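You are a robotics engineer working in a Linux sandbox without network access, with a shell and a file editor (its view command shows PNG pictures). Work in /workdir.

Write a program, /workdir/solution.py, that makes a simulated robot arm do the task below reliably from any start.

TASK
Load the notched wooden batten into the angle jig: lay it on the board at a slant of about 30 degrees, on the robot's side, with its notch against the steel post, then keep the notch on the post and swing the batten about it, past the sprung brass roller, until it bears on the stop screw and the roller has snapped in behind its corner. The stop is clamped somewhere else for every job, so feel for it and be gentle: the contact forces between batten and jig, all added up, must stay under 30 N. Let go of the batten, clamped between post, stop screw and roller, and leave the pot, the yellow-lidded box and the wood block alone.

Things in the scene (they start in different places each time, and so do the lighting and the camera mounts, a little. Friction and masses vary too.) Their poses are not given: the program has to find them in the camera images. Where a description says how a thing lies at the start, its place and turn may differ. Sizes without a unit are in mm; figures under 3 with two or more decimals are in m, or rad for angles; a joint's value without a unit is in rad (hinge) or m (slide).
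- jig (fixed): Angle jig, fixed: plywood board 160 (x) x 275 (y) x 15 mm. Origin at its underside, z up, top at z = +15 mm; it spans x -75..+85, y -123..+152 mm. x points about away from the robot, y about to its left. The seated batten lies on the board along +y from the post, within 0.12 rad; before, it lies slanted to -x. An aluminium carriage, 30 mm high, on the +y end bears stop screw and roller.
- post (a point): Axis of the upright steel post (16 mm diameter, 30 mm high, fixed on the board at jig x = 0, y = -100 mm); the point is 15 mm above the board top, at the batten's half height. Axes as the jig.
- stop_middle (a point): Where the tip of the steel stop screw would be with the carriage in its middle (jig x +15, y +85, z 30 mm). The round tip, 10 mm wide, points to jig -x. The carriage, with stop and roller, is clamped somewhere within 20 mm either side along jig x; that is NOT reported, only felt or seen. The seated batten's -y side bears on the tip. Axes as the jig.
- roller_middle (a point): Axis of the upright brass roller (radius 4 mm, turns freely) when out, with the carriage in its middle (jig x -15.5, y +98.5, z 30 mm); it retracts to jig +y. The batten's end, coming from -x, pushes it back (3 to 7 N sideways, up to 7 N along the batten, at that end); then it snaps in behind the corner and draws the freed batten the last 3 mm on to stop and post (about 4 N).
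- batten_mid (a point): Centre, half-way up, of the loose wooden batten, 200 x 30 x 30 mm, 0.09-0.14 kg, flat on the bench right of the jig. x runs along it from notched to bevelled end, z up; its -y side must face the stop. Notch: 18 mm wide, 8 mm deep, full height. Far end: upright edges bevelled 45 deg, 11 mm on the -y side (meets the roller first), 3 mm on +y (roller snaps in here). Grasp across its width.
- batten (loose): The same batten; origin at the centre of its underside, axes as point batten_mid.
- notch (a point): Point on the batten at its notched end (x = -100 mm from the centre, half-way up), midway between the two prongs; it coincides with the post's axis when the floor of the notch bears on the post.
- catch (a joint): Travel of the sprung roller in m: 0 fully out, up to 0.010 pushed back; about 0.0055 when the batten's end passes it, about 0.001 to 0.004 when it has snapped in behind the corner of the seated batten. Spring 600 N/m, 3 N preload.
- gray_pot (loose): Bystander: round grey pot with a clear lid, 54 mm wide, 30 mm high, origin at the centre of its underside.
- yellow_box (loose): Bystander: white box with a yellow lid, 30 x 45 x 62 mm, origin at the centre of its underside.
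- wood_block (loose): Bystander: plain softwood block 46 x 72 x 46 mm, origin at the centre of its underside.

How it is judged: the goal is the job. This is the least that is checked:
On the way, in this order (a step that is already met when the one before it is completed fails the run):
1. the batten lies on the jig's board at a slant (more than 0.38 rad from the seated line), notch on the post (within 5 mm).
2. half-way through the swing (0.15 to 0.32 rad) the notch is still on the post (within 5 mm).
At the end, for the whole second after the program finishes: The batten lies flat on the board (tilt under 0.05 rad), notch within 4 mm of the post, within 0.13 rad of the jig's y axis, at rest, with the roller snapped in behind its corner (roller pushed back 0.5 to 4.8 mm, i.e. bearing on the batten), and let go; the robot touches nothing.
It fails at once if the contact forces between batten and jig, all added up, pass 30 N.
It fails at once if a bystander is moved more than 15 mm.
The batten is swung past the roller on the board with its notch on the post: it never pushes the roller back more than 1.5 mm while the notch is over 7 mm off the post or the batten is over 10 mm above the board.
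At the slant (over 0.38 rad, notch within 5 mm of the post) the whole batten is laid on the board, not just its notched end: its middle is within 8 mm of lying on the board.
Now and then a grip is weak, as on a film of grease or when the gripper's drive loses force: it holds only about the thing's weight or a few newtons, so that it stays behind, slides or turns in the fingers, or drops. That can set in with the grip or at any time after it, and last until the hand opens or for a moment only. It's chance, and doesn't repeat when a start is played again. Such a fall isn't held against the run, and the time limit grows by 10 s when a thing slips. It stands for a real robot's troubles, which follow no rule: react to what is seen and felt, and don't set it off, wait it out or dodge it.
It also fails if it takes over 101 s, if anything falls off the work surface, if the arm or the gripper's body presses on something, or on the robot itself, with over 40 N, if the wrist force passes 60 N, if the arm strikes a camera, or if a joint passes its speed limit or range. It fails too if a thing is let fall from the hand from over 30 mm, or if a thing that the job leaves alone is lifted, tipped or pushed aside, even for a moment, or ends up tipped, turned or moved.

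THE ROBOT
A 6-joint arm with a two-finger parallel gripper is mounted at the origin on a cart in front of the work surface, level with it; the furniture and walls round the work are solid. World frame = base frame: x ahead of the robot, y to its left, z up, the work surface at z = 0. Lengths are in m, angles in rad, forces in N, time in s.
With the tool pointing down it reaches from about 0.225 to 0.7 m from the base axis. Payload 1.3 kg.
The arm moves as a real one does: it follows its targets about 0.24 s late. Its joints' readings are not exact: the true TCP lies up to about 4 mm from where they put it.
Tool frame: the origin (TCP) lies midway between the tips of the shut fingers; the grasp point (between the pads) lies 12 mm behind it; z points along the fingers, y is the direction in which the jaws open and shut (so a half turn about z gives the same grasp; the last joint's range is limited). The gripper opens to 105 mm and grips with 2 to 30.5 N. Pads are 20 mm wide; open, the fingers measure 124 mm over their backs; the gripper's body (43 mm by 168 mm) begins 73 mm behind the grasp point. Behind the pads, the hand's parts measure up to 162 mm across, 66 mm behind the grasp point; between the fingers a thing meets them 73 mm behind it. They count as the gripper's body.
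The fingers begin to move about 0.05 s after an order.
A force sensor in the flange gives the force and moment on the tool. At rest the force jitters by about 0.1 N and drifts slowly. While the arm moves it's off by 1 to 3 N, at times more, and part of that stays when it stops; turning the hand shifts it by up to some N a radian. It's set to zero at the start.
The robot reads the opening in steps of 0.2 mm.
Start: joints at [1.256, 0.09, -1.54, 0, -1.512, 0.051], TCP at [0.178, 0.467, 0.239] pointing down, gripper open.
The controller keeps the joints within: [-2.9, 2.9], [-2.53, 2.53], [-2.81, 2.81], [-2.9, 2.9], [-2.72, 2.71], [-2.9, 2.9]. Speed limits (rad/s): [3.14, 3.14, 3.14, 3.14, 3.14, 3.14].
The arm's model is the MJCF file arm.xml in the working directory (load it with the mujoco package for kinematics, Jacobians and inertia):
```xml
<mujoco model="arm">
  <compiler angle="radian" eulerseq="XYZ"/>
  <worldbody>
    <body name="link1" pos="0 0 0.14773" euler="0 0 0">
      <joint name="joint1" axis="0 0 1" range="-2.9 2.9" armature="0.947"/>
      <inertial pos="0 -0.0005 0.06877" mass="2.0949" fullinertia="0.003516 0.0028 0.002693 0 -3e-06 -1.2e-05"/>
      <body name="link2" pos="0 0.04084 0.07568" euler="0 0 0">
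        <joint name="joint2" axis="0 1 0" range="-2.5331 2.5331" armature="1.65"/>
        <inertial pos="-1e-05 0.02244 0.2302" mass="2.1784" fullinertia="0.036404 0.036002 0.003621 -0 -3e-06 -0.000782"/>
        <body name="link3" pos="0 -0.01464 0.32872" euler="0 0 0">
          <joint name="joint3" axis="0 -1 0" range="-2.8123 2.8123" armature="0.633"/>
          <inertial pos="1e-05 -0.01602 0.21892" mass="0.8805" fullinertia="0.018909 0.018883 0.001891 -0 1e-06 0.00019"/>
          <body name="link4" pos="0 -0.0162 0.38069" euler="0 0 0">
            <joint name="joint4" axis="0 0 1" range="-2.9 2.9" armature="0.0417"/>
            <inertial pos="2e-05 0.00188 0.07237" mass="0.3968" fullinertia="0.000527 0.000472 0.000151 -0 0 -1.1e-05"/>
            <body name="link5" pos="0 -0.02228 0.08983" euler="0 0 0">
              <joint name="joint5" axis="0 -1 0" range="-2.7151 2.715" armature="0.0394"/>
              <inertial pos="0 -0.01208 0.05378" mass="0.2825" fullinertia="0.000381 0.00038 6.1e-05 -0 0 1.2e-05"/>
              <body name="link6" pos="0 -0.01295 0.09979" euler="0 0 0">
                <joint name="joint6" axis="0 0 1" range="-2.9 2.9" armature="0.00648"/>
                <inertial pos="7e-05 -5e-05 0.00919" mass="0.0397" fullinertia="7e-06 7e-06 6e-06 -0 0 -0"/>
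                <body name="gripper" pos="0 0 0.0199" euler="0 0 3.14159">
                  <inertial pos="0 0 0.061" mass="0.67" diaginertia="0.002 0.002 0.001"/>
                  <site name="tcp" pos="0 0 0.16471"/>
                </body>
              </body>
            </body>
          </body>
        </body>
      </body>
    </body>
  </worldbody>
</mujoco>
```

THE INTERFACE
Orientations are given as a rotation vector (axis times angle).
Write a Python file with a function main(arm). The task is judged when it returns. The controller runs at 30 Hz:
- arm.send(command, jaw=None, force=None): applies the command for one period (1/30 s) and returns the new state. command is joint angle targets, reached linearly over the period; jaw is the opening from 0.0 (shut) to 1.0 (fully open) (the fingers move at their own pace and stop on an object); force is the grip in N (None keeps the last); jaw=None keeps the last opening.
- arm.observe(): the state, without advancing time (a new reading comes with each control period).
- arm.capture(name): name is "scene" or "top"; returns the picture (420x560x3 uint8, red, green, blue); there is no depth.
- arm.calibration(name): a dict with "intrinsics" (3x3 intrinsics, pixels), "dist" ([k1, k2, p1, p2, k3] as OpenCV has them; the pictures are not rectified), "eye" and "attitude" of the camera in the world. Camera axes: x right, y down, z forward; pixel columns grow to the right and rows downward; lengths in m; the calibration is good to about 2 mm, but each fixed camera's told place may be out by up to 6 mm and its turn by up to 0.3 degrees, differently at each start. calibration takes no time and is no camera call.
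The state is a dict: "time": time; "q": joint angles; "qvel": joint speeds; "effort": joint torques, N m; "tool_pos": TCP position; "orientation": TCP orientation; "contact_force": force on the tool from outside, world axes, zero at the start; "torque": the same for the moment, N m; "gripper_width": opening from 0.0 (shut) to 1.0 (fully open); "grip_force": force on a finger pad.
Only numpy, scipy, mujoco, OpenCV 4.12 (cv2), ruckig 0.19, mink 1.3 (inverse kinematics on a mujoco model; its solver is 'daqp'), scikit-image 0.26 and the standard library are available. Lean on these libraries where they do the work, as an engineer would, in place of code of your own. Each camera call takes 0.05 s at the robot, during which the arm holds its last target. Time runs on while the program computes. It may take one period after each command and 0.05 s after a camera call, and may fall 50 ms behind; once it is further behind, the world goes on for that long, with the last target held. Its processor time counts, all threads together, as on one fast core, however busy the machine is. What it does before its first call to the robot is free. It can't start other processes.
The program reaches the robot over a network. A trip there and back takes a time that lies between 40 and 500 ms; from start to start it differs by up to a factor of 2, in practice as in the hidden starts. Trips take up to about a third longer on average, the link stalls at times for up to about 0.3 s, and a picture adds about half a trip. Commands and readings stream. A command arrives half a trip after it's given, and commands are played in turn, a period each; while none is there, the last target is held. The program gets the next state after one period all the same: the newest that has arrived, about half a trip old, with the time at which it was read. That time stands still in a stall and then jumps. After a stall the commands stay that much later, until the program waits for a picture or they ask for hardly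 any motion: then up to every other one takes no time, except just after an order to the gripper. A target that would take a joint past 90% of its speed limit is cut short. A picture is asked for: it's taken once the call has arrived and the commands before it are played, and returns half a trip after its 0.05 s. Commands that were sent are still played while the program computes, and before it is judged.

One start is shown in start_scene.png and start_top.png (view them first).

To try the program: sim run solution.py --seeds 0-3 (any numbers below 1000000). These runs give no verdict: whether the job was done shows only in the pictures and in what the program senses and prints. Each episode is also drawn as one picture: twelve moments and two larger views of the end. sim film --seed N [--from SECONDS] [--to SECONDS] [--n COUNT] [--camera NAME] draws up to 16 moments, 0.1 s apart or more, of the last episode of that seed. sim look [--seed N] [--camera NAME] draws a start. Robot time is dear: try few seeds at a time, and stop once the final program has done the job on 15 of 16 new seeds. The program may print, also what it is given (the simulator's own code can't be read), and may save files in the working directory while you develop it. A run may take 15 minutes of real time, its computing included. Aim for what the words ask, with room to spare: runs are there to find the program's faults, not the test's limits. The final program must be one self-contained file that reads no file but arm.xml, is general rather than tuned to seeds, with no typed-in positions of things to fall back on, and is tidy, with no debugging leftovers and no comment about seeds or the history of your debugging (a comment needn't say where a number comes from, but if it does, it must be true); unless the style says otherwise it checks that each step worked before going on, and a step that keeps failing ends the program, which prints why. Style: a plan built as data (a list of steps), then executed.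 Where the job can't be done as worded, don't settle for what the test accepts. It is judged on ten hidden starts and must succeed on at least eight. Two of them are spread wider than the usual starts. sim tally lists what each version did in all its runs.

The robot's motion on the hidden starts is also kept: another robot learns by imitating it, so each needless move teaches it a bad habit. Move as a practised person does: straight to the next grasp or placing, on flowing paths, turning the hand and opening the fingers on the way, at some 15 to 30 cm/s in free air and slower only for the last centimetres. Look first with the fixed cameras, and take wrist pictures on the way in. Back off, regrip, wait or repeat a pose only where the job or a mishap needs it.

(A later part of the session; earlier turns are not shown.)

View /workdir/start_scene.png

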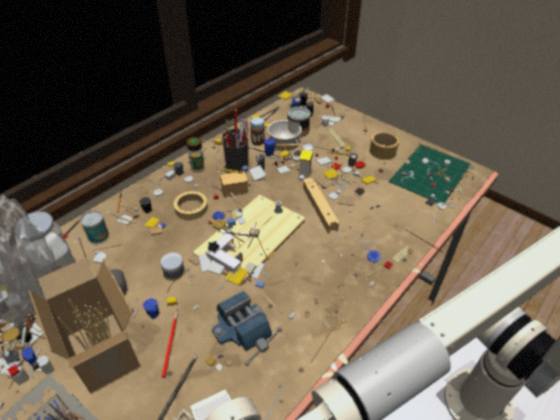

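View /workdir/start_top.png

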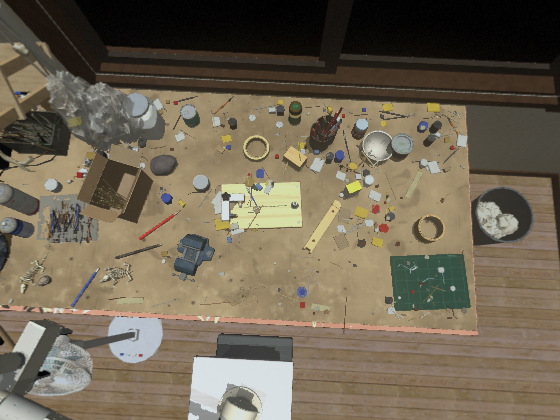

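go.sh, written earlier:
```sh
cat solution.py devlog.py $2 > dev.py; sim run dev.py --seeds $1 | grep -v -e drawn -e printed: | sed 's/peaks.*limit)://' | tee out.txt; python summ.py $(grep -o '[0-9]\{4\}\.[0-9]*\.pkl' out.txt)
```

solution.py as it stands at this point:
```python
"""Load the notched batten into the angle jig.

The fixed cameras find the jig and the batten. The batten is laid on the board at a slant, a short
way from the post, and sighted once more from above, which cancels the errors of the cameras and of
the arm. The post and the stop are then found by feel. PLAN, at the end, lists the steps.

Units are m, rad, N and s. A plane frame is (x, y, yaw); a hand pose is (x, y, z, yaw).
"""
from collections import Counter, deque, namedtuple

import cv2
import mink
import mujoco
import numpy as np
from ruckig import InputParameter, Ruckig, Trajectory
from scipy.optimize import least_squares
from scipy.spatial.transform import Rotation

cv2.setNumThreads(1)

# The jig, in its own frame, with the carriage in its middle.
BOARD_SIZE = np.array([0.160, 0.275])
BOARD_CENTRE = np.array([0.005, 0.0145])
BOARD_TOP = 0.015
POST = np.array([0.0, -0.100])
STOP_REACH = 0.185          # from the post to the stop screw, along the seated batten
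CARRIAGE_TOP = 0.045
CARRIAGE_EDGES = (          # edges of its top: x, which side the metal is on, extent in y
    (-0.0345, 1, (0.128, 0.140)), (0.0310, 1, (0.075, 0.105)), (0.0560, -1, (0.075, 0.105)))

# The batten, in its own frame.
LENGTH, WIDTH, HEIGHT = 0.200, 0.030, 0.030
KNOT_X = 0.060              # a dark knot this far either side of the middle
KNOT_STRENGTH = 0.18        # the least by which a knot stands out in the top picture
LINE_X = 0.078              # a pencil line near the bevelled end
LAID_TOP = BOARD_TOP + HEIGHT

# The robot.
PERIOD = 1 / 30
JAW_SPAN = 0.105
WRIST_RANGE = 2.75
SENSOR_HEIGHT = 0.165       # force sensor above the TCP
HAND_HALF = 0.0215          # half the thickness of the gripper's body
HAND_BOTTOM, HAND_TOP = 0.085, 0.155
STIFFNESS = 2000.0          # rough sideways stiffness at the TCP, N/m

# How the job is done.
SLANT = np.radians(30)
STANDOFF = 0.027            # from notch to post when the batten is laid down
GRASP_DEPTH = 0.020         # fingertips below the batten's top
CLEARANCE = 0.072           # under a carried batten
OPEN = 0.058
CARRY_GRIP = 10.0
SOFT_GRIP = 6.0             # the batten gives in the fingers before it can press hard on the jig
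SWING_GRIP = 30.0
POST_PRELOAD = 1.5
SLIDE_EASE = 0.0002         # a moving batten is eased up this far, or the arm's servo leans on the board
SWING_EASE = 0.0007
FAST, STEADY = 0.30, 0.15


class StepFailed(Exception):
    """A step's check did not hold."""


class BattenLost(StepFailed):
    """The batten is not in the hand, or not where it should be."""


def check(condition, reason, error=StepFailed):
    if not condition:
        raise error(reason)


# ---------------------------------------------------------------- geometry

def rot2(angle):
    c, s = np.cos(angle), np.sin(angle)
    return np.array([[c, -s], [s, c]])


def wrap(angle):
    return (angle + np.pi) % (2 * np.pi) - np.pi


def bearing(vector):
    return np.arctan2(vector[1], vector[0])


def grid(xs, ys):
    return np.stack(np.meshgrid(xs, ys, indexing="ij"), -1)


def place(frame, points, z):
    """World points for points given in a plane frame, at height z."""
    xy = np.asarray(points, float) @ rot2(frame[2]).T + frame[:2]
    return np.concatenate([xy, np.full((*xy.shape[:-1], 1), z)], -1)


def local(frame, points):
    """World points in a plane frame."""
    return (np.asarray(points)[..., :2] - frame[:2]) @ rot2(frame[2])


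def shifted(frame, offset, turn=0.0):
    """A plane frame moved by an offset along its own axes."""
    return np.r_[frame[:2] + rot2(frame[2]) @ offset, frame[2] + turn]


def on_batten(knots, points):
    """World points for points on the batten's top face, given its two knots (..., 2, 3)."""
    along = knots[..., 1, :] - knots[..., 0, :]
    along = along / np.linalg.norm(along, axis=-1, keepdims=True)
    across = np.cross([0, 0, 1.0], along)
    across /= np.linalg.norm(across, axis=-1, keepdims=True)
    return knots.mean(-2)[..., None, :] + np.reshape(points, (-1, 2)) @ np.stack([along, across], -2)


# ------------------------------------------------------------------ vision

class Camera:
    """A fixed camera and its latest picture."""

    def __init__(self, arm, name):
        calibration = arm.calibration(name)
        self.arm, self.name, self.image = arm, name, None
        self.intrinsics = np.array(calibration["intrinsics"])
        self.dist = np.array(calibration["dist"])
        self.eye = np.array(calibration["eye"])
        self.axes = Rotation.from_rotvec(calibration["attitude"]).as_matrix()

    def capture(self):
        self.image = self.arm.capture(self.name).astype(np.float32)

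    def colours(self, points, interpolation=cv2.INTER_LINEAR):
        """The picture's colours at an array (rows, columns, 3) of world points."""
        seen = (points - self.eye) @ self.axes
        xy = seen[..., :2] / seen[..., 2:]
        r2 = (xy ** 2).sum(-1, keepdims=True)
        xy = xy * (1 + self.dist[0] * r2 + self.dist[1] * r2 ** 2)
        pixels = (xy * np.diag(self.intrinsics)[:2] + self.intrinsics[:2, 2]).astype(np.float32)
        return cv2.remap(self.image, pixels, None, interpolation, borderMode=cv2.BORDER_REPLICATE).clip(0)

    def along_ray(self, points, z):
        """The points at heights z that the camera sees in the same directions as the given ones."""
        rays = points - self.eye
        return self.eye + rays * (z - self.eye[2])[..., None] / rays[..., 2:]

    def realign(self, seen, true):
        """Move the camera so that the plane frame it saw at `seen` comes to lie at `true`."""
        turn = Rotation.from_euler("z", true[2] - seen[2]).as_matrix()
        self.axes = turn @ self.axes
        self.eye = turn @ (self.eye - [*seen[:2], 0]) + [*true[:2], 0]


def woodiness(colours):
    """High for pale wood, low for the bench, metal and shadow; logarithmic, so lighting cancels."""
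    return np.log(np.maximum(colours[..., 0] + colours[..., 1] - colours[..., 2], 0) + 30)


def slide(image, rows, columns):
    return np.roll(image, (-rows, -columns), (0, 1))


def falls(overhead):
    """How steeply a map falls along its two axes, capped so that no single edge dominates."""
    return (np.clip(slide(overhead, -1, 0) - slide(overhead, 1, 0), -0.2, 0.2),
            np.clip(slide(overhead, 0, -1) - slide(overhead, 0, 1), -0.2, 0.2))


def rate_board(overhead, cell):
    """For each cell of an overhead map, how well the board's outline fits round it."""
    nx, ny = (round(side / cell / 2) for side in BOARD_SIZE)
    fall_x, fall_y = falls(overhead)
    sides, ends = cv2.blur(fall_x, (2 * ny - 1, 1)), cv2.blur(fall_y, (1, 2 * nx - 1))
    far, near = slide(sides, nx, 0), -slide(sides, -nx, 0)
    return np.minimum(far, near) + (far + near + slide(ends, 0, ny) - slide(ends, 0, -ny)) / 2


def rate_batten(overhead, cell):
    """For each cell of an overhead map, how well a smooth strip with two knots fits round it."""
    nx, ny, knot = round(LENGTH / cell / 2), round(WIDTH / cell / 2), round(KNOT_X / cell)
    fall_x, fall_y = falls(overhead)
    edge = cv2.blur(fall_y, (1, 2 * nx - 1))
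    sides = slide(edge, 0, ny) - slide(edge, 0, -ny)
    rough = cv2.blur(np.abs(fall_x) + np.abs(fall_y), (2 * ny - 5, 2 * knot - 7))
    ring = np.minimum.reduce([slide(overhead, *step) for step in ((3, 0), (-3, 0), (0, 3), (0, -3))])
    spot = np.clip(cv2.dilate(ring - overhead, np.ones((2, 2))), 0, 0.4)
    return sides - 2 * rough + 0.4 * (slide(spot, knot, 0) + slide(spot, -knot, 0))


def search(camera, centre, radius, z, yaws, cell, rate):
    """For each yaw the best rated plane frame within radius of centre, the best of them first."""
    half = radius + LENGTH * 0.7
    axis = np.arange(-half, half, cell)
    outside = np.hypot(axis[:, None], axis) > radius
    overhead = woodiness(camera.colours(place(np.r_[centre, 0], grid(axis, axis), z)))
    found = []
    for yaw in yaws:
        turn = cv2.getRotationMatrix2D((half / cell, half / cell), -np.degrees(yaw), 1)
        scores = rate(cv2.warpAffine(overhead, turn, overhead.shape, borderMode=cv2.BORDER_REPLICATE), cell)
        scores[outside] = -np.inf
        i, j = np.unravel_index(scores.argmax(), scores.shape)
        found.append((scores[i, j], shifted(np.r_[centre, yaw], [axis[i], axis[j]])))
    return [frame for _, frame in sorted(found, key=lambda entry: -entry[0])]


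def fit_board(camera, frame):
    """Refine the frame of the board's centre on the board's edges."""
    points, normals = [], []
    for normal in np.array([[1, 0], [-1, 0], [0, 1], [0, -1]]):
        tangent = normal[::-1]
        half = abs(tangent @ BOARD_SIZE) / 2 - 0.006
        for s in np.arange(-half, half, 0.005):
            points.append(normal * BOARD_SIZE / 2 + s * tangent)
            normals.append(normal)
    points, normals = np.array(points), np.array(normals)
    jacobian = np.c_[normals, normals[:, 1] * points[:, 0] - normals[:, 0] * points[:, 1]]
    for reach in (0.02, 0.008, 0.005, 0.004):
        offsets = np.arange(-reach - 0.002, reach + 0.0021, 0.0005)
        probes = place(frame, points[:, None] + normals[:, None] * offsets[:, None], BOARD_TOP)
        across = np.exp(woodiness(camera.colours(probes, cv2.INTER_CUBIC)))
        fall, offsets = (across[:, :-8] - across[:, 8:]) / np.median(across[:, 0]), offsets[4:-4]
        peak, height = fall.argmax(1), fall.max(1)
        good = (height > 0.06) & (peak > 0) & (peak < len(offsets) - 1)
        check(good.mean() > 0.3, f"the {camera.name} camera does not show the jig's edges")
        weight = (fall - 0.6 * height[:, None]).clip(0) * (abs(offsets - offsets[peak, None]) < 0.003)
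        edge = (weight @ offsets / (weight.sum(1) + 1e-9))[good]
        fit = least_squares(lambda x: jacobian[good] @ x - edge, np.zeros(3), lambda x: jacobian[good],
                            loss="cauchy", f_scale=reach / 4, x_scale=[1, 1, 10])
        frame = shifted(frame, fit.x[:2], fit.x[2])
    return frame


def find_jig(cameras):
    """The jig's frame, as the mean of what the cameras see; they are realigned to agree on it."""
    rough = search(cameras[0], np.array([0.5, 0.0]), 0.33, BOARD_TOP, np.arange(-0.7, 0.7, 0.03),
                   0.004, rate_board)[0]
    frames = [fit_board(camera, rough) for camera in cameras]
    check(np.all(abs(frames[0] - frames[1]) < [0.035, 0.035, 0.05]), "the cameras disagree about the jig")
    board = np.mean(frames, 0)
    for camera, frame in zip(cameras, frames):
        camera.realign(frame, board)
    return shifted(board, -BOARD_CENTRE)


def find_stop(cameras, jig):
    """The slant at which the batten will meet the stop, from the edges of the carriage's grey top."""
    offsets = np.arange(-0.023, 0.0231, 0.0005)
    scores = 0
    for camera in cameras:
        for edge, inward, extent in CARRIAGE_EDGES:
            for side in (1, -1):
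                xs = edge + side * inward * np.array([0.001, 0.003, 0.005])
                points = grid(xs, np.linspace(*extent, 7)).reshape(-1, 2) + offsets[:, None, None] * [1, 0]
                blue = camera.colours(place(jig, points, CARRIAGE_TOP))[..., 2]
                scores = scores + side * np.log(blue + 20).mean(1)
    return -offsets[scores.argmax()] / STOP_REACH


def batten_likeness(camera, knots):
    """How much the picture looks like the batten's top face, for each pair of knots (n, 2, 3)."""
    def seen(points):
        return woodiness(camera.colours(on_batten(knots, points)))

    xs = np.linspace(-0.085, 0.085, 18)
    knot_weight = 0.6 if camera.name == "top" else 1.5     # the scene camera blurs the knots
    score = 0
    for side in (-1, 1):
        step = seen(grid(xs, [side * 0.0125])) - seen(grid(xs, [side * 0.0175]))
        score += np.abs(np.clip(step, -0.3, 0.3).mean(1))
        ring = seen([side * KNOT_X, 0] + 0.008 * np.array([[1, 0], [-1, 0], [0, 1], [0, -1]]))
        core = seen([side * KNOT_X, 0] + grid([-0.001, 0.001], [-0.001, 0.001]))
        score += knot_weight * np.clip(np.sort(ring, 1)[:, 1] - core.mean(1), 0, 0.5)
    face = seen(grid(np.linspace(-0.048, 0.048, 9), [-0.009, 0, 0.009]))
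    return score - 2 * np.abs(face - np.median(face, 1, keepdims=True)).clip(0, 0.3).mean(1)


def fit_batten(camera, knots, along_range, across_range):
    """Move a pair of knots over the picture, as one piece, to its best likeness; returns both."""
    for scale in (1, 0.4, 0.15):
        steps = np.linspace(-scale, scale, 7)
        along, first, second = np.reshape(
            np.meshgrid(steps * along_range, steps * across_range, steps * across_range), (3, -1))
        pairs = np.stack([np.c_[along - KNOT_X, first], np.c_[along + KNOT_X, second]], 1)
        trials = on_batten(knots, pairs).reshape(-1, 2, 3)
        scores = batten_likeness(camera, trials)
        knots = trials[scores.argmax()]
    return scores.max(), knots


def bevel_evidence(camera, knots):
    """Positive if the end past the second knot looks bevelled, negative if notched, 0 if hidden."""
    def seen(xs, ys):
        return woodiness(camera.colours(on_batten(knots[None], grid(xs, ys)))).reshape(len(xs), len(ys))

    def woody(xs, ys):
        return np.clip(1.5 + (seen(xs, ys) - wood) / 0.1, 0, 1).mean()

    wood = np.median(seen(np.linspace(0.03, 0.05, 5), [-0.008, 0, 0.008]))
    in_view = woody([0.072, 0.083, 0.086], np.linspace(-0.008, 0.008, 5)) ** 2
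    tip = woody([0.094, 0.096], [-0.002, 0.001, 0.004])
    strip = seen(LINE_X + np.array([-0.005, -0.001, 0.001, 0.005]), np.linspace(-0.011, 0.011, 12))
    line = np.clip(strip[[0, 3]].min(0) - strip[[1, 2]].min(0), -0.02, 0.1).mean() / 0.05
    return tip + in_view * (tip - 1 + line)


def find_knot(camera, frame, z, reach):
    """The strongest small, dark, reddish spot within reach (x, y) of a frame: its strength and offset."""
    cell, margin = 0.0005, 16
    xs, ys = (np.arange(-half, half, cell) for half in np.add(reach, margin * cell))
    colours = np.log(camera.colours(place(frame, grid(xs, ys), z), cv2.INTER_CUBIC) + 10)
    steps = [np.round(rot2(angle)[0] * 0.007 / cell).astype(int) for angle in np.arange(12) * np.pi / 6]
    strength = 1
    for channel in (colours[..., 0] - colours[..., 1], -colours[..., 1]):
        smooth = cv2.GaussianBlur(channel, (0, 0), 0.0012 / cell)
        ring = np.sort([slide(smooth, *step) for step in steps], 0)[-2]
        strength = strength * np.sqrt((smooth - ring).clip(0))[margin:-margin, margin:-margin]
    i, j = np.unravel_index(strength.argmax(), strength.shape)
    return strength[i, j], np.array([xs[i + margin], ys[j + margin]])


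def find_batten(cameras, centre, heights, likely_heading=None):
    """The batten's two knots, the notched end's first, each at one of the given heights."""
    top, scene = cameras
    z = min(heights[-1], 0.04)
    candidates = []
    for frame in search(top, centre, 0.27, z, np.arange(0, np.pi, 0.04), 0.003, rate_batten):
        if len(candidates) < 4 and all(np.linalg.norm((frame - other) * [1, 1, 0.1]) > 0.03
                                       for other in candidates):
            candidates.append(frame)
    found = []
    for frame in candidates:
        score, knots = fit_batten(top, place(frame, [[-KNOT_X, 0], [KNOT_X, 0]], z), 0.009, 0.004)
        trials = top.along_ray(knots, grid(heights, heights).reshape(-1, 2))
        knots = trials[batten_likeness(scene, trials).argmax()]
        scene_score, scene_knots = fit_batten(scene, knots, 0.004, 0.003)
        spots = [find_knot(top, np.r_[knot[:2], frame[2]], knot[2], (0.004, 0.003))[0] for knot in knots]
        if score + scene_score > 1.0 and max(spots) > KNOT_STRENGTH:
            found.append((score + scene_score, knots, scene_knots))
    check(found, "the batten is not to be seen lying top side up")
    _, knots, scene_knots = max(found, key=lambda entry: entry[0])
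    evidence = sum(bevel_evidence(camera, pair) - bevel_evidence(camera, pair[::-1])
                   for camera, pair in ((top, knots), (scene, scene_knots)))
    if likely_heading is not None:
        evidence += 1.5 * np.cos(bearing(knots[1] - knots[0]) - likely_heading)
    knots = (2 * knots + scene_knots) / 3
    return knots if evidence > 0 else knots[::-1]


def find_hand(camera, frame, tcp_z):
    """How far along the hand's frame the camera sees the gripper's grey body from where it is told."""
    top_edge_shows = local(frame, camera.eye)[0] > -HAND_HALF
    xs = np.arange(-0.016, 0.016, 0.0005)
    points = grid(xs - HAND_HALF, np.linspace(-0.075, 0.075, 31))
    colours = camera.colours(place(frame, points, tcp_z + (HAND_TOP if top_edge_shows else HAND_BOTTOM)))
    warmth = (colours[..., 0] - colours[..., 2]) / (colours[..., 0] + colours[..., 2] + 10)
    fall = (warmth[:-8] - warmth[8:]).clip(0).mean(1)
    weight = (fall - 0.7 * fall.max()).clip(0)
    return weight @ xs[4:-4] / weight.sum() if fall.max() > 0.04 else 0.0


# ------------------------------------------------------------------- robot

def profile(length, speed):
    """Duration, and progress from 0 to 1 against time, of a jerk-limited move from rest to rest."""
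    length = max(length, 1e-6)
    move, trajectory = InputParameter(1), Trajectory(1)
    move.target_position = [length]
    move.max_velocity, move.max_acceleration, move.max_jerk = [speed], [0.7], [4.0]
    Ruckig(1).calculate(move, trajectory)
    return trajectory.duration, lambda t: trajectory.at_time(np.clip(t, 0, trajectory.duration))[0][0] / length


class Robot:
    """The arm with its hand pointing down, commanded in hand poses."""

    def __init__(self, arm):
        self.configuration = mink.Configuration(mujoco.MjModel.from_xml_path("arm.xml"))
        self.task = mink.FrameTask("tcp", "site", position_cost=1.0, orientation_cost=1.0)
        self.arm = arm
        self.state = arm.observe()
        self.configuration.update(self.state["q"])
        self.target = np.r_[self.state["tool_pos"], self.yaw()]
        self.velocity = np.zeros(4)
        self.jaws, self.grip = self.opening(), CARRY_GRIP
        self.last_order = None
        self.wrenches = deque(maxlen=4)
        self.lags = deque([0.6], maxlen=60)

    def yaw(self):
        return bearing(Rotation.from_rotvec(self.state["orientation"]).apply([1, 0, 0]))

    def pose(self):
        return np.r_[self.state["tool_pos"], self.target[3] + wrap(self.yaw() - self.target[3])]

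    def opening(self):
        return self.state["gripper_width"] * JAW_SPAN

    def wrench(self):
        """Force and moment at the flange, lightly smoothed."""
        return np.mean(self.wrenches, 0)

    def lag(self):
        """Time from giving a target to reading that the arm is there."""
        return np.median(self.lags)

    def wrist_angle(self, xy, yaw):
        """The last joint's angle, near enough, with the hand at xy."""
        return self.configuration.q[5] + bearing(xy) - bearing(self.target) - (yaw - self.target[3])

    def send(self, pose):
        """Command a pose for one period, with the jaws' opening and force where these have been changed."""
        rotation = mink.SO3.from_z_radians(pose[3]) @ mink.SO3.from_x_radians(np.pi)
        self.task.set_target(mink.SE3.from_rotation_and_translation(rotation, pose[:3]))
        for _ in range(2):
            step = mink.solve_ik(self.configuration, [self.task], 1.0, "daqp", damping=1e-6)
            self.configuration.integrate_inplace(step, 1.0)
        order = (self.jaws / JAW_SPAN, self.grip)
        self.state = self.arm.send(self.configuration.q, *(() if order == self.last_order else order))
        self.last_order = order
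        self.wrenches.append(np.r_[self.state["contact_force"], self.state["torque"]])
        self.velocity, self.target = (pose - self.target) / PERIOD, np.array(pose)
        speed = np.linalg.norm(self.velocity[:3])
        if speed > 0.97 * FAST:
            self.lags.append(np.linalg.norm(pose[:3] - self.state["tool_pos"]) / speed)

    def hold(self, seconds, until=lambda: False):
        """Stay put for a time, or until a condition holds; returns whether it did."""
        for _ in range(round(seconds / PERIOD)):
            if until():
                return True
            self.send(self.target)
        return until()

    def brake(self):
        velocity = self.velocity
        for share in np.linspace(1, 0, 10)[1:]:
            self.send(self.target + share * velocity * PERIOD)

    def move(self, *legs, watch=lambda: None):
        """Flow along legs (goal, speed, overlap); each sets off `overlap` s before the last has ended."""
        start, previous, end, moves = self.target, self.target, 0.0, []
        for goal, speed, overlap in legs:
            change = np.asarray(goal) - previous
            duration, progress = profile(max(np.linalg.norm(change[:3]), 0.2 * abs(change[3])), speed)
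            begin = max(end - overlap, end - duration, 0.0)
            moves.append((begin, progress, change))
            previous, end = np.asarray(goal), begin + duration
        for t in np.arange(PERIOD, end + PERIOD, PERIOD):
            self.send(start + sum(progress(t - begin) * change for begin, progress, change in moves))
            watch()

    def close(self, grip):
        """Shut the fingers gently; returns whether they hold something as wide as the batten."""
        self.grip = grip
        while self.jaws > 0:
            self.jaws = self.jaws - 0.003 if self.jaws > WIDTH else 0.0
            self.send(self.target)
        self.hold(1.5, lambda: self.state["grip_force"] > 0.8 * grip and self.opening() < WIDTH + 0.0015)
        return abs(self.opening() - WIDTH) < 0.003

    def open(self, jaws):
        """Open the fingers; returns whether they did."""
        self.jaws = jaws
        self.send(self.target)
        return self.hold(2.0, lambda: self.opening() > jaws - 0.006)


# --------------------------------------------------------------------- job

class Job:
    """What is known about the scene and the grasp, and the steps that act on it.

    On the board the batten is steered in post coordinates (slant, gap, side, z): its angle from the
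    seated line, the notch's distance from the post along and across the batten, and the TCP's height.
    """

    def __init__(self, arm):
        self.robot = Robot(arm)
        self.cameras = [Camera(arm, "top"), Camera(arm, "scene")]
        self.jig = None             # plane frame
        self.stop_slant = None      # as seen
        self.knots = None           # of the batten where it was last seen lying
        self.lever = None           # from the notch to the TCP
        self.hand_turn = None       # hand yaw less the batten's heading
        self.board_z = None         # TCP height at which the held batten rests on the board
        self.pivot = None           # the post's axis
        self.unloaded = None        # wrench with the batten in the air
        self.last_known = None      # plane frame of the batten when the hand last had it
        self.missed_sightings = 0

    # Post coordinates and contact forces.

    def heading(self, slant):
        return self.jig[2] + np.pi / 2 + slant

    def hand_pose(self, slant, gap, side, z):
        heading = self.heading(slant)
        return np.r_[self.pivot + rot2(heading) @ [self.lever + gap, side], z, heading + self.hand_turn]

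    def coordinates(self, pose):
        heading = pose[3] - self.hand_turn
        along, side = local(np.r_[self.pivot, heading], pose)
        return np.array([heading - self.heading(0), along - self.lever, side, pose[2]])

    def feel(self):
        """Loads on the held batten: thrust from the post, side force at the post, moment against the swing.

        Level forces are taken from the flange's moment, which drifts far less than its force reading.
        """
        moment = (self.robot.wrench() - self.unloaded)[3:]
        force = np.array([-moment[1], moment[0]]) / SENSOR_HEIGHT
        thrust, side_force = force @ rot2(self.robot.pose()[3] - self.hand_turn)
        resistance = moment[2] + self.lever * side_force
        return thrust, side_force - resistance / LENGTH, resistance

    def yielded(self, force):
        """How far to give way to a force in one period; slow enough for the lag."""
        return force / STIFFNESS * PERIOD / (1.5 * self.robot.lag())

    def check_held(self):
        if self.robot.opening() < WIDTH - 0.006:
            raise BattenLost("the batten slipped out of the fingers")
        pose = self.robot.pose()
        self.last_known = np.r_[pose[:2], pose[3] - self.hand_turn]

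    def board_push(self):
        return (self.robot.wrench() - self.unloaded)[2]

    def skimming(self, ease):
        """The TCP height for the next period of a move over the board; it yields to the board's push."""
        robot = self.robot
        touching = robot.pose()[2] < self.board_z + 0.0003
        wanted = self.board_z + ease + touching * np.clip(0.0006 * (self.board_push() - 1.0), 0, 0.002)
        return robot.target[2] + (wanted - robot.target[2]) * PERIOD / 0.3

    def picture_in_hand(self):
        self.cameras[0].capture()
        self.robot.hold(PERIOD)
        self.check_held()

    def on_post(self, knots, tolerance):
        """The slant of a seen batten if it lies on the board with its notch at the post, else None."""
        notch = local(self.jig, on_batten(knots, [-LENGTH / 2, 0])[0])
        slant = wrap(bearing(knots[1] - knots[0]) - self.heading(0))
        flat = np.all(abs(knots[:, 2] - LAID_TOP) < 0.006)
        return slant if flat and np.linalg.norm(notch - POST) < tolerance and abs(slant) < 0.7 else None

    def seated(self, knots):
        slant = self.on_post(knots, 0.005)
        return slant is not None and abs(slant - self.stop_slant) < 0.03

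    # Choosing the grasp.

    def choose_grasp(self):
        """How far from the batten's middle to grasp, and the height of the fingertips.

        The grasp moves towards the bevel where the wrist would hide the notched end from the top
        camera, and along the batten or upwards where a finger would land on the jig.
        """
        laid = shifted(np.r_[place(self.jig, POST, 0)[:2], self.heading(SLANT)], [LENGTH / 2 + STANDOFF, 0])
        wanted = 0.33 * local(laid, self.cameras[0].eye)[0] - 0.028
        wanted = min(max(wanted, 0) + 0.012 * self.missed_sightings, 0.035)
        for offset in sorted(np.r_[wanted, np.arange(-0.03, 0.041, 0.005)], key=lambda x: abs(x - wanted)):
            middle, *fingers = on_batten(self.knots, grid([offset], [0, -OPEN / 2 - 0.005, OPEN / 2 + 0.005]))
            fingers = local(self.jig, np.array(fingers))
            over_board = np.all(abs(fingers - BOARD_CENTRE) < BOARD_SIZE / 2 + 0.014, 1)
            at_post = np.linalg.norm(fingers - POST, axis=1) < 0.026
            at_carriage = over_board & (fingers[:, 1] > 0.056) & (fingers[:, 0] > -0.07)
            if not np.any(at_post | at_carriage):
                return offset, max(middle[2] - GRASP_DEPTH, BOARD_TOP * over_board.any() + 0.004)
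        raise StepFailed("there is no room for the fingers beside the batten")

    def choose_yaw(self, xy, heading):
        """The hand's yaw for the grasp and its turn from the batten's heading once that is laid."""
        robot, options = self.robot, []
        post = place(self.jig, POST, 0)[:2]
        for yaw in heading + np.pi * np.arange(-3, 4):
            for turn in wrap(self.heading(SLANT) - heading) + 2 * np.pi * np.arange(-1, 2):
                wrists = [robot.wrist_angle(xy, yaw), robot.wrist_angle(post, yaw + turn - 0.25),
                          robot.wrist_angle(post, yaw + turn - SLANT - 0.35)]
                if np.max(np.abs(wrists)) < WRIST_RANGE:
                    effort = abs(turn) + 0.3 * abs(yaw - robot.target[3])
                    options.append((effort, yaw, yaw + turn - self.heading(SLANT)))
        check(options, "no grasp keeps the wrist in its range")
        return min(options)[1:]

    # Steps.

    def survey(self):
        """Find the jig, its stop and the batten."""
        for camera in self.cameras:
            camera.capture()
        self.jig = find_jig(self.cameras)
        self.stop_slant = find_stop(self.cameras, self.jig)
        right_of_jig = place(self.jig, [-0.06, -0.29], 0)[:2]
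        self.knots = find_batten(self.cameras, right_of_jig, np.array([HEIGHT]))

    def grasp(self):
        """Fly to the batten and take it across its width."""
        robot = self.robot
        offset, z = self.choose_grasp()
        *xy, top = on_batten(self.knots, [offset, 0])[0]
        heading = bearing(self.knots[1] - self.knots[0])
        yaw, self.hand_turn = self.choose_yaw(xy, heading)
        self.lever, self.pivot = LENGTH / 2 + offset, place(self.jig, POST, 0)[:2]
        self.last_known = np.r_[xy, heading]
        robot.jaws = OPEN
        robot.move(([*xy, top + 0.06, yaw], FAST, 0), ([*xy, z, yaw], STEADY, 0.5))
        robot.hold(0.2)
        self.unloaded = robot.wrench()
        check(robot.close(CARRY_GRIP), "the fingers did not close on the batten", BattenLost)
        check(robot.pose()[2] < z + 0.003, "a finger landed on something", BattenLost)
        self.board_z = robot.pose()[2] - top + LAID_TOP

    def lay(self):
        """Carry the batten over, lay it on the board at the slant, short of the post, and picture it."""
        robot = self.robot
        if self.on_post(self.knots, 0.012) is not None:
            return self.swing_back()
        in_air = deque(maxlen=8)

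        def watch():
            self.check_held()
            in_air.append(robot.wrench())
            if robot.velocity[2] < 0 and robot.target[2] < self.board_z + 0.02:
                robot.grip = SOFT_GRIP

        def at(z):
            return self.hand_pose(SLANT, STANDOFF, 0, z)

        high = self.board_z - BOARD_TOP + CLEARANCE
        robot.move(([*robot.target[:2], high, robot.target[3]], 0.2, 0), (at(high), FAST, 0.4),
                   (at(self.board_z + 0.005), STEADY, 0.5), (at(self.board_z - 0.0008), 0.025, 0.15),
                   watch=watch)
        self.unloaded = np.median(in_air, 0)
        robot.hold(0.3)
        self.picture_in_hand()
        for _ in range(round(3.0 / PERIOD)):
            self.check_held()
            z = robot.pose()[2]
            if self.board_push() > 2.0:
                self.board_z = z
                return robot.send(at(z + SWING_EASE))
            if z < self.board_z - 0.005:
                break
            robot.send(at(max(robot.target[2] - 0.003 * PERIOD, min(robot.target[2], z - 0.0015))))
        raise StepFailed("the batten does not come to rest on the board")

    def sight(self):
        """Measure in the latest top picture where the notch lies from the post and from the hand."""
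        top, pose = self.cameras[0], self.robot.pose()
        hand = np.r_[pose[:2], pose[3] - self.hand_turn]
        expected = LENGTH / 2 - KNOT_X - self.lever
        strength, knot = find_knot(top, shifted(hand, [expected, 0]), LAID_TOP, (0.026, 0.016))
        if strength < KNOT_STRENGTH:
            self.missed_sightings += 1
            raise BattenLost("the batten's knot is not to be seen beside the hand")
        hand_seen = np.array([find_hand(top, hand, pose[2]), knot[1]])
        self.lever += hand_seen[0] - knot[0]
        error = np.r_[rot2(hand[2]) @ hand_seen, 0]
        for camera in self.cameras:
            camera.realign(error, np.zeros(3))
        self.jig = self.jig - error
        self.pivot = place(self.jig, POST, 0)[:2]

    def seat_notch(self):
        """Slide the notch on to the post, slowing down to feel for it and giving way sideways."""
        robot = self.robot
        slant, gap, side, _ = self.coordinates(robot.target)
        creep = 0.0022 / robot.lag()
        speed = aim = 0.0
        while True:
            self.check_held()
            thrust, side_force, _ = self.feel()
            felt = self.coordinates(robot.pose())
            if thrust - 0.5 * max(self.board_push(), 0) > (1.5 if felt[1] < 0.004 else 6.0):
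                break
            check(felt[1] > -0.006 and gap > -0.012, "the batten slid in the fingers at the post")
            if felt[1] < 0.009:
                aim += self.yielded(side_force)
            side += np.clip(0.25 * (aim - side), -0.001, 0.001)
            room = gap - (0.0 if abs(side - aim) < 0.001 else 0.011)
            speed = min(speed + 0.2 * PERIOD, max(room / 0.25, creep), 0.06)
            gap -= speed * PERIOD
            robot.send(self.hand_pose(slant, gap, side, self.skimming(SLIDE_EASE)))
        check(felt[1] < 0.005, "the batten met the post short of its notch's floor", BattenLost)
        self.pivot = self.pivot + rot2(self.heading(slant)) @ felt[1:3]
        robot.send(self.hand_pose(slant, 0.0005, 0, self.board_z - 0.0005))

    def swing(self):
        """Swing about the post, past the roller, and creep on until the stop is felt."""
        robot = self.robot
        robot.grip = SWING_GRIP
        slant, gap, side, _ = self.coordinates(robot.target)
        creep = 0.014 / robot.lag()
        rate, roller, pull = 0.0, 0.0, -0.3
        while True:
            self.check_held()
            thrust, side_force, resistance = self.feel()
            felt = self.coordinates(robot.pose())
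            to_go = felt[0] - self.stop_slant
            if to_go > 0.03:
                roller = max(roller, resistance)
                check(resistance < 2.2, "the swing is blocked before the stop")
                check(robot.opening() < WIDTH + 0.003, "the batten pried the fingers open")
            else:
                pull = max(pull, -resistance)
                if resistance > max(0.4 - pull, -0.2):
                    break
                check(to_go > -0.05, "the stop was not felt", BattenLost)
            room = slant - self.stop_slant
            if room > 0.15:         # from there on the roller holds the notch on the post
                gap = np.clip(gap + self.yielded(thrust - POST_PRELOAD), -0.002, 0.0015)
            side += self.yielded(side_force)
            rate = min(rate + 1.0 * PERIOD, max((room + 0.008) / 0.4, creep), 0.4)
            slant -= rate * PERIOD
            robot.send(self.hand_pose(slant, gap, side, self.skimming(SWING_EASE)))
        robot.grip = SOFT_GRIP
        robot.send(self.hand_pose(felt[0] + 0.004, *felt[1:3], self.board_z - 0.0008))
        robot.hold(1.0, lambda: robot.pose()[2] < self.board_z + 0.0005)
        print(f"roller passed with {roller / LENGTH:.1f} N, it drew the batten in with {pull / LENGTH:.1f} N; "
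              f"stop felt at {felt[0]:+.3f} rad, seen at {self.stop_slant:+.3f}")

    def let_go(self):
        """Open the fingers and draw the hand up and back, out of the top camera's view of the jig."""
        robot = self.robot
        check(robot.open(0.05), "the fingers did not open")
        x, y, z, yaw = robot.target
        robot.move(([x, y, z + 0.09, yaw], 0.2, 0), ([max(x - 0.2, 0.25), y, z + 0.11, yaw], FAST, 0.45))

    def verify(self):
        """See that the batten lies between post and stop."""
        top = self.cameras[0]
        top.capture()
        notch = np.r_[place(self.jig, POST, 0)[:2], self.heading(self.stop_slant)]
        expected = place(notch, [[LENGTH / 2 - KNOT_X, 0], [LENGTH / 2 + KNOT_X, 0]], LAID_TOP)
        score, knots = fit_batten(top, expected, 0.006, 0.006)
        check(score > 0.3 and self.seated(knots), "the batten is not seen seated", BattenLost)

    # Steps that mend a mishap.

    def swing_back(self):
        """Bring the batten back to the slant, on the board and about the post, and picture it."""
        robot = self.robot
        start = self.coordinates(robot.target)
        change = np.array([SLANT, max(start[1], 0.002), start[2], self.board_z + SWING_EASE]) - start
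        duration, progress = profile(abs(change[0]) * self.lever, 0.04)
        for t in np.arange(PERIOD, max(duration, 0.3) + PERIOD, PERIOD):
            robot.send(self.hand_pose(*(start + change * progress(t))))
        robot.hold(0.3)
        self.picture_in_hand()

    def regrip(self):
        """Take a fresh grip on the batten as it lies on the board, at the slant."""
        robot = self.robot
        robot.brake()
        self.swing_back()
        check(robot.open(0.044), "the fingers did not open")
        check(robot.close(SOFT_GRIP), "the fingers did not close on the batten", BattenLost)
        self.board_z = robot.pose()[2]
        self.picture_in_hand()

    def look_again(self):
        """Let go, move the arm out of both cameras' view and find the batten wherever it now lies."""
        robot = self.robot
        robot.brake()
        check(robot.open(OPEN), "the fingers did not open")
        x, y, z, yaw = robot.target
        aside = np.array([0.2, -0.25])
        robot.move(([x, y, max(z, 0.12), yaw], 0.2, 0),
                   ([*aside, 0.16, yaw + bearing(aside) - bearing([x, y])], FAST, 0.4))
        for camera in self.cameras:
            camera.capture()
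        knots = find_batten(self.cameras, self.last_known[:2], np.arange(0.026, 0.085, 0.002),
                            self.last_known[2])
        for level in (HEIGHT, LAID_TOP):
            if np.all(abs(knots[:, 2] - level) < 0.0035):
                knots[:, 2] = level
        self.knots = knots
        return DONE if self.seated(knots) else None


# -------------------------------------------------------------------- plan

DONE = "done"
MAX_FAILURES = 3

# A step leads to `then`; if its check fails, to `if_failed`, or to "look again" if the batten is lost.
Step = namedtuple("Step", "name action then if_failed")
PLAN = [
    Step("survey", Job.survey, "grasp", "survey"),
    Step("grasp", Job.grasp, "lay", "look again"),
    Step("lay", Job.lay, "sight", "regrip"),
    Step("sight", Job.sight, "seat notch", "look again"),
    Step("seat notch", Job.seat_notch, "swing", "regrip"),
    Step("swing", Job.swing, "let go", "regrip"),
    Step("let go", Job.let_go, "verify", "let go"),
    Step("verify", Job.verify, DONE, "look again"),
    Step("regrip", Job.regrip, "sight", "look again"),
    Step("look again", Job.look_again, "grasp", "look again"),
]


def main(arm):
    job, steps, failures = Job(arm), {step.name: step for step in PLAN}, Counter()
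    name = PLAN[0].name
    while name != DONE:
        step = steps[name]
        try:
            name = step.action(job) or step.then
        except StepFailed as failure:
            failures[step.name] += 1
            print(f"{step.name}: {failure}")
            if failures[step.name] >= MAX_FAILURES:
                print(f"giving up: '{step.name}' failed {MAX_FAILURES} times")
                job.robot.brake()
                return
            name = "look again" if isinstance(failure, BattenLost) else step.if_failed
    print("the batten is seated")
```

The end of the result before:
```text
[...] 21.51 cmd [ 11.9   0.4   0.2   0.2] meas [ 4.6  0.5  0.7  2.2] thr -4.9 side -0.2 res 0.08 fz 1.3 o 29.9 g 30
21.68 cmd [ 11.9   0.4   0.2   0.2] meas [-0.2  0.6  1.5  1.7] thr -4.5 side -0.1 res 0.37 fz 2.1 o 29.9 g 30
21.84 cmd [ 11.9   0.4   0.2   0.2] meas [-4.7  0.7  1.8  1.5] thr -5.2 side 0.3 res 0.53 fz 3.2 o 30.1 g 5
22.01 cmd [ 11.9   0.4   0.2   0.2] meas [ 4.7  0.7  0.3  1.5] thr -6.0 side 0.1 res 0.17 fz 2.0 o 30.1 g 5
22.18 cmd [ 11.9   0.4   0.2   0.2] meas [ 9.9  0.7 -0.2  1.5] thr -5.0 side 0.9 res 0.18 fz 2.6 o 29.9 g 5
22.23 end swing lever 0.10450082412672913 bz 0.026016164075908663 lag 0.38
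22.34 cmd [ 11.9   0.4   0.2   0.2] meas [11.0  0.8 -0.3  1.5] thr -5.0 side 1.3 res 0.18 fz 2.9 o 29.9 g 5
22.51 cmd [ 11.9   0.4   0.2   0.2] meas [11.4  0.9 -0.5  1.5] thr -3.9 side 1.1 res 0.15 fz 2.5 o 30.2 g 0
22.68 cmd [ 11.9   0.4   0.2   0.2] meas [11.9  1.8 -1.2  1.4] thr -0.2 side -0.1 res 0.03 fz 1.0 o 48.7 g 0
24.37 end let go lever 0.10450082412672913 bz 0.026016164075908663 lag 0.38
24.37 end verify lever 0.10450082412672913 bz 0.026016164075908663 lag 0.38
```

```bash
cd /workdir; cat > t6.py <<'E'
import pickle,sys,glob,numpy as np,cv2
from solution import *
np.set_printoptions(precision=3,suppress=True)
class A:
    def __init__(s,d): s.d=d
    def calibration(s,n): return s.d['cal'][n]
seen=set()
for f in sorted(glob.glob('data/r_*'))[12:]:
    d=pickle.load(open(f,'rb')); key=tuple(d['cal']['top']['eye'])
    if key in seen: continue
    seen.add(key); C=[Camera(A(d),n) for n in('top','scene')]
    for c,p in zip(C,d['pics']): c.image=p[1].astype(np.float32)
    find_jig(C); top=C[0]
    N=[(i,k) for t,i,k in d['notes'] if t in('end lay','end carry')]
    i,k=N[0]; P=[p for p in d['pics'] if p[2]<=i][-1]
    if P[0]!='top': continue
    top.image=P[1].astype(np.float32); s=d['log'][i-1][3]
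    yaw=bearing(Rotation.from_rotvec(s['orientation']).apply([1,0,0])); fr=shifted(np.r_[s['tool_pos'][:2],yaw-k['hand_turn']],[.04-k['lever'],0])
    st,o=find_knot(top,fr,.045,(.026,.016))
    oth=max(find_knot(top,shifted(fr,o+[sg*.02,0]),.045,(.012,.016))[0] for sg in(1,-1))
    k2=[k for t,i,k in d['notes'] if t=='end verify']
    v=None
    if k2:
        top.image=d['pics'][-1][1].astype(np.float32); J=Job.__new__(Job); J.__dict__.update(k2[0]); J.jig=[k for t,i,k in d['notes'] if t=='end survey'][0]['jig']
        notch=np.r_[place(J.jig,POST,0)[:2],J.heading(J.stop_slant)]
        sc,kn=fit_batten(top,place(notch,[[.04,0],[.16,0]],.045),.006,.006)
        v=round(float(sc),2),(local(J.jig,on_batten(kn,[-.1,0])[0])-POST)*1e3,round(float(wrap(bearing(kn[1]-kn[0])-J.heading(J.stop_slant))),3)
    print(f[-12:],'%.2f %.2f'%(st,oth),o*1e3,round(k['lever'],3),v)
E
python t6.py
```

```text
8025.179.pkl 0.44 0.03 [ 2.5 -0.5] 0.1 (0.97, array([ 0.636, -1.741]), 0.012)
8025.646.pkl 0.43 0.10 [-2.5 -1. ] 0.1 (0.92, array([ 1.835, -1.021]), 0.016)
8026.080.pkl 0.31 0.01 [11.5 -3. ] 0.1 (0.92, array([ 1.714, -1.745]), 0.009)
8027.204.pkl 0.58 0.07 [9.  2.5] 0.1 (0.9, array([ 0.928, -1.713]), 0.009)
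8156.780.pkl 0.53 0.07 [3.  1.5] 0.1 (0.93, array([-0.331,  0.889]), 0.0)
8157.258.pkl 0.45 0.00 [-6. -4.] 0.1 (0.81, array([ 1.582, -1.565]), 0.016)
8157.764.pkl 0.52 0.09 [ 3. -7.] 0.121 (0.89, array([1.443, 0.238]), 0.008)
8157.988.pkl 0.67 0.08 [-6.5 -2. ] 0.1 (0.87, array([ 1.163, -0.893]), 0.011)
8430.182.pkl 0.30 0.01 [-6.  3.] 0.1 (1.04, array([3.166, 0.056]), 0.017)
8436.829.pkl 0.38 0.04 [ 8.5 -1.5] 0.1 (0.98, array([ 1.643, -1.967]), 0.018)
8436.899.pkl 0.22 0.03 [ 6.  -5.5] 0.1 None
8443.048.pkl 0.36 0.10 [14.5  2.5] 0.112 (0.93, array([ 2.441, -0.283]), 0.018)
8446.208.pkl 0.35 0.02 [ 0.  -2.5] 0.1 None
8451.353.pkl 0.33 0.15 [11. -1.] 0.1 (0.86, array([ 0.943, -0.921]), 0.004)
8454.108.pkl 0.37 0.04 [3.5 0.5] 0.1 None
8455.904.pkl 0.19 0.01 [-2.5  7.5] 0.1 (1.15, array([ 0.644, -1.731]), 0.012)
8668.849.pkl 0.33 0.01 [-6.   1.5] 0.1 (0.94, array([-0.182, -1.093]), 0.004)
```

```bash
cd /workdir; python - <<'E'
exec(open('ed.py').read())
rep("KNOT_STRENGTH = 0.18","KNOT_STRENGTH = 0.12")
rep("self.on_post(knots, 0.005)","self.on_post(knots, 0.006)")
rep("self.stop_slant) < 0.03\n","self.stop_slant) < 0.035\n")
save()
E
cat > inj_weak.py <<'E'
import random as _r
_rnd=_r.Random(_os.urandom(8)); _ph,_when=_rnd.choice([('seat notch',_rnd.randint(0,30)),('swing',_rnd.randint(0,50))]); _kind=_rnd.choice(['drive','loose']); _st={'on':False}
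_osend=_Spy.send
def _isend(s,q,jaw=None,force=None):
    lays=[i for t,i,k in s.notes if t==_ph]
    if lays and len(s.log)-lays[0]==_when: print('INJECT',_kind,_ph,_when); _st['on']=True
    if jaw is not None and jaw>.35: _st['on']=False
    if _st['on']:
        if _kind=='drive': force=2.
        else: jaw=.0305/.105
    return _osend(s,q,jaw,force)
_Spy.send=_isend
E
bash go.sh 40-47 inj_weak.py
```

```text
seed 40: ran (25.97 s, 0.31 s of it while the program computed)
   {'wrist_N': 8.5, 'joint_speed': 0.56}
    INJECT drive seat notch 5
    swing: the batten pried the fingers open
    roller passed with 5.3 N, it drew the batten in with 3.5 N; stop felt at -0.039 rad, seen at -0.046
    the batten is seated
    log data/r_1799218849.287.pkl
seed 41: ran (18.49 s, 0.26 s of it while the program computed)
   {'wrist_N': 14.8, 'joint_speed': 0.61}
    INJECT loose swing 45
    roller passed with 7.6 N, it drew the batten in with 1.3 N; stop felt at -0.115 rad, seen at -0.081
    the batten is seated
    log data/r_1799218840.781.pkl
seed 42: ran (23.27 s, 0.48 s of it while the program computed)
   {'wrist_N': 13.13, 'joint_speed': 0.41}
    lay: the batten slipped out of the fingers
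    INJECT drive swing 46
    roller passed with 2.6 N, it drew the batten in with 1.0 N; stop felt at +0.074 rad, seen at +0.078
    the batten is seated
    log data/r_1799218850.696.pkl
seed 43: ran (32.37 s, 0.53 s of it while the program computed)
   {'wrist_N': 11.01, 'joint_speed': 0.36}
    lay: the batten slipped out of the fingers
    INJECT drive swing 40
    swing: the batten pried the fingers open
    roller passed with 5.0 N, it drew the batten in with 3.3 N; stop felt at -0.029 rad, seen at -0.024
    the batten is seated
    log data/r_1799218859.327.pkl
seed 44: ran (16.53 s, 0.25 s of it while the program computed)
   {'wrist_N': 9.69, 'joint_speed': 0.37}
    INJECT loose swing 10
    roller passed with 5.0 N, it drew the batten in with 0.6 N; stop felt at +0.052 rad, seen at +0.070
    the batten is seated
    log data/r_1799218856.031.pkl
seed 45: ran (22.21 s, 0.24 s of it while the program computed)
   {'wrist_N': 8.58, 'joint_speed': 0.64}
    INJECT loose seat notch 30
    seat notch: the batten slid in the fingers at the post
    roller passed with 4.2 N, it drew the batten in with 1.6 N; stop felt at -0.010 rad, seen at -0.005
    the batten is seated
    log data/r_1799218865.613.pkl
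seed 46: ran (23.74 s, 0.24 s of it while the program computed)
   {'wrist_N': 8.24, 'joint_speed': 0.52}
    INJECT drive swing 44
    swing: the batten pried the fingers open
    roller passed with 6.8 N, it drew the batten in with 3.8 N; stop felt at -0.088 rad, seen at -0.092
    the batten is seated
    log data/r_1799218869.334.pkl
seed 47: ran (32.05 s, 0.46 s of it while the program computed)
   {'wrist_N': 8.83, 'joint_speed': 0.4}
    lay: the batten slipped out of the fingers
    INJECT drive seat notch 30
    swing: the batten pried the fingers open
    roller passed with 6.4 N, it drew the batten in with 3.5 N; stop felt at -0.105 rad, seen at -0.108
    the batten is seated
    log data/r_1799218888.133.pkl
8 run
8849.287.pkl lag 0.38 {'post': 13, 'roller': 20, 'stop': 19, 'rest': 19} {'dz': -0.5, 'gap': -0.0, 'side': -0.0, 'hmax': 1.6, 'gmax': 0.0, 'minh': -0.2, 'endh': 0.7}
8840.781.pkl lag 0.37 {'post': 10, 'roller': 29, 'stop': 19, 'rest': 21} {'dz': -0.1, 'gap': -0.0, 'side': -0.0, 'hmax': 1.5, 'gmax': 2.0, 'minh': 0.1, 'endh': -0.0}
8850.696.pkl lag 0.34 {'post': 20, 'roller': 15, 'stop': 24, 'rest': 24} {'dz': 3.8, 'gap': -0.0, 'side': -0.0, 'hmax': 1.7, 'gmax': 0.8, 'minh': 0.1, 'endh': -0.9}
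8859.327.pkl lag 0.37 {'post': 18, 'roller': 21, 'stop': 15, 'rest': 14} {'dz': 3.2, 'gap': -0.0, 'side': -0.0, 'hmax': 2.1, 'gmax': 0.4, 'minh': 0.0, 'endh': 0.5}
8856.031.pkl lag 0.33 {'post': 7, 'roller': 23, 'stop': 32, 'rest': 33} {'dz': 0.0, 'gap': -0.0, 'side': -0.0, 'hmax': 2.1, 'gmax': 1.3, 'minh': -0.6, 'endh': 0.1}
8865.613.pkl lag 0.37 {'post': 13, 'roller': 18, 'stop': 19, 'rest': 22} {'dz': -0.0, 'gap': -0.0, 'side': 0.1, 'hmax': 1.6, 'gmax': 0.0, 'minh': 0.2, 'endh': 0.2}
8869.334.pkl lag 0.32 {'post': 12, 'roller': 21, 'stop': 19, 'rest': 19} {'dz': 0.1, 'gap': -0.0, 'side': -0.1, 'hmax': 1.6, 'gmax': 0.7, 'minh': 0.0, 'endh': 0.4}
8888.133.pkl lag 0.37 {'post': 13, 'roller': 20, 'stop': 16, 'rest': 15} {'dz': 3.3, 'gap': -0.0, 'side': -0.1, 'hmax': 2.3, 'gmax': 0.7, 'minh': 0.0, 'endh': 0.8}
```

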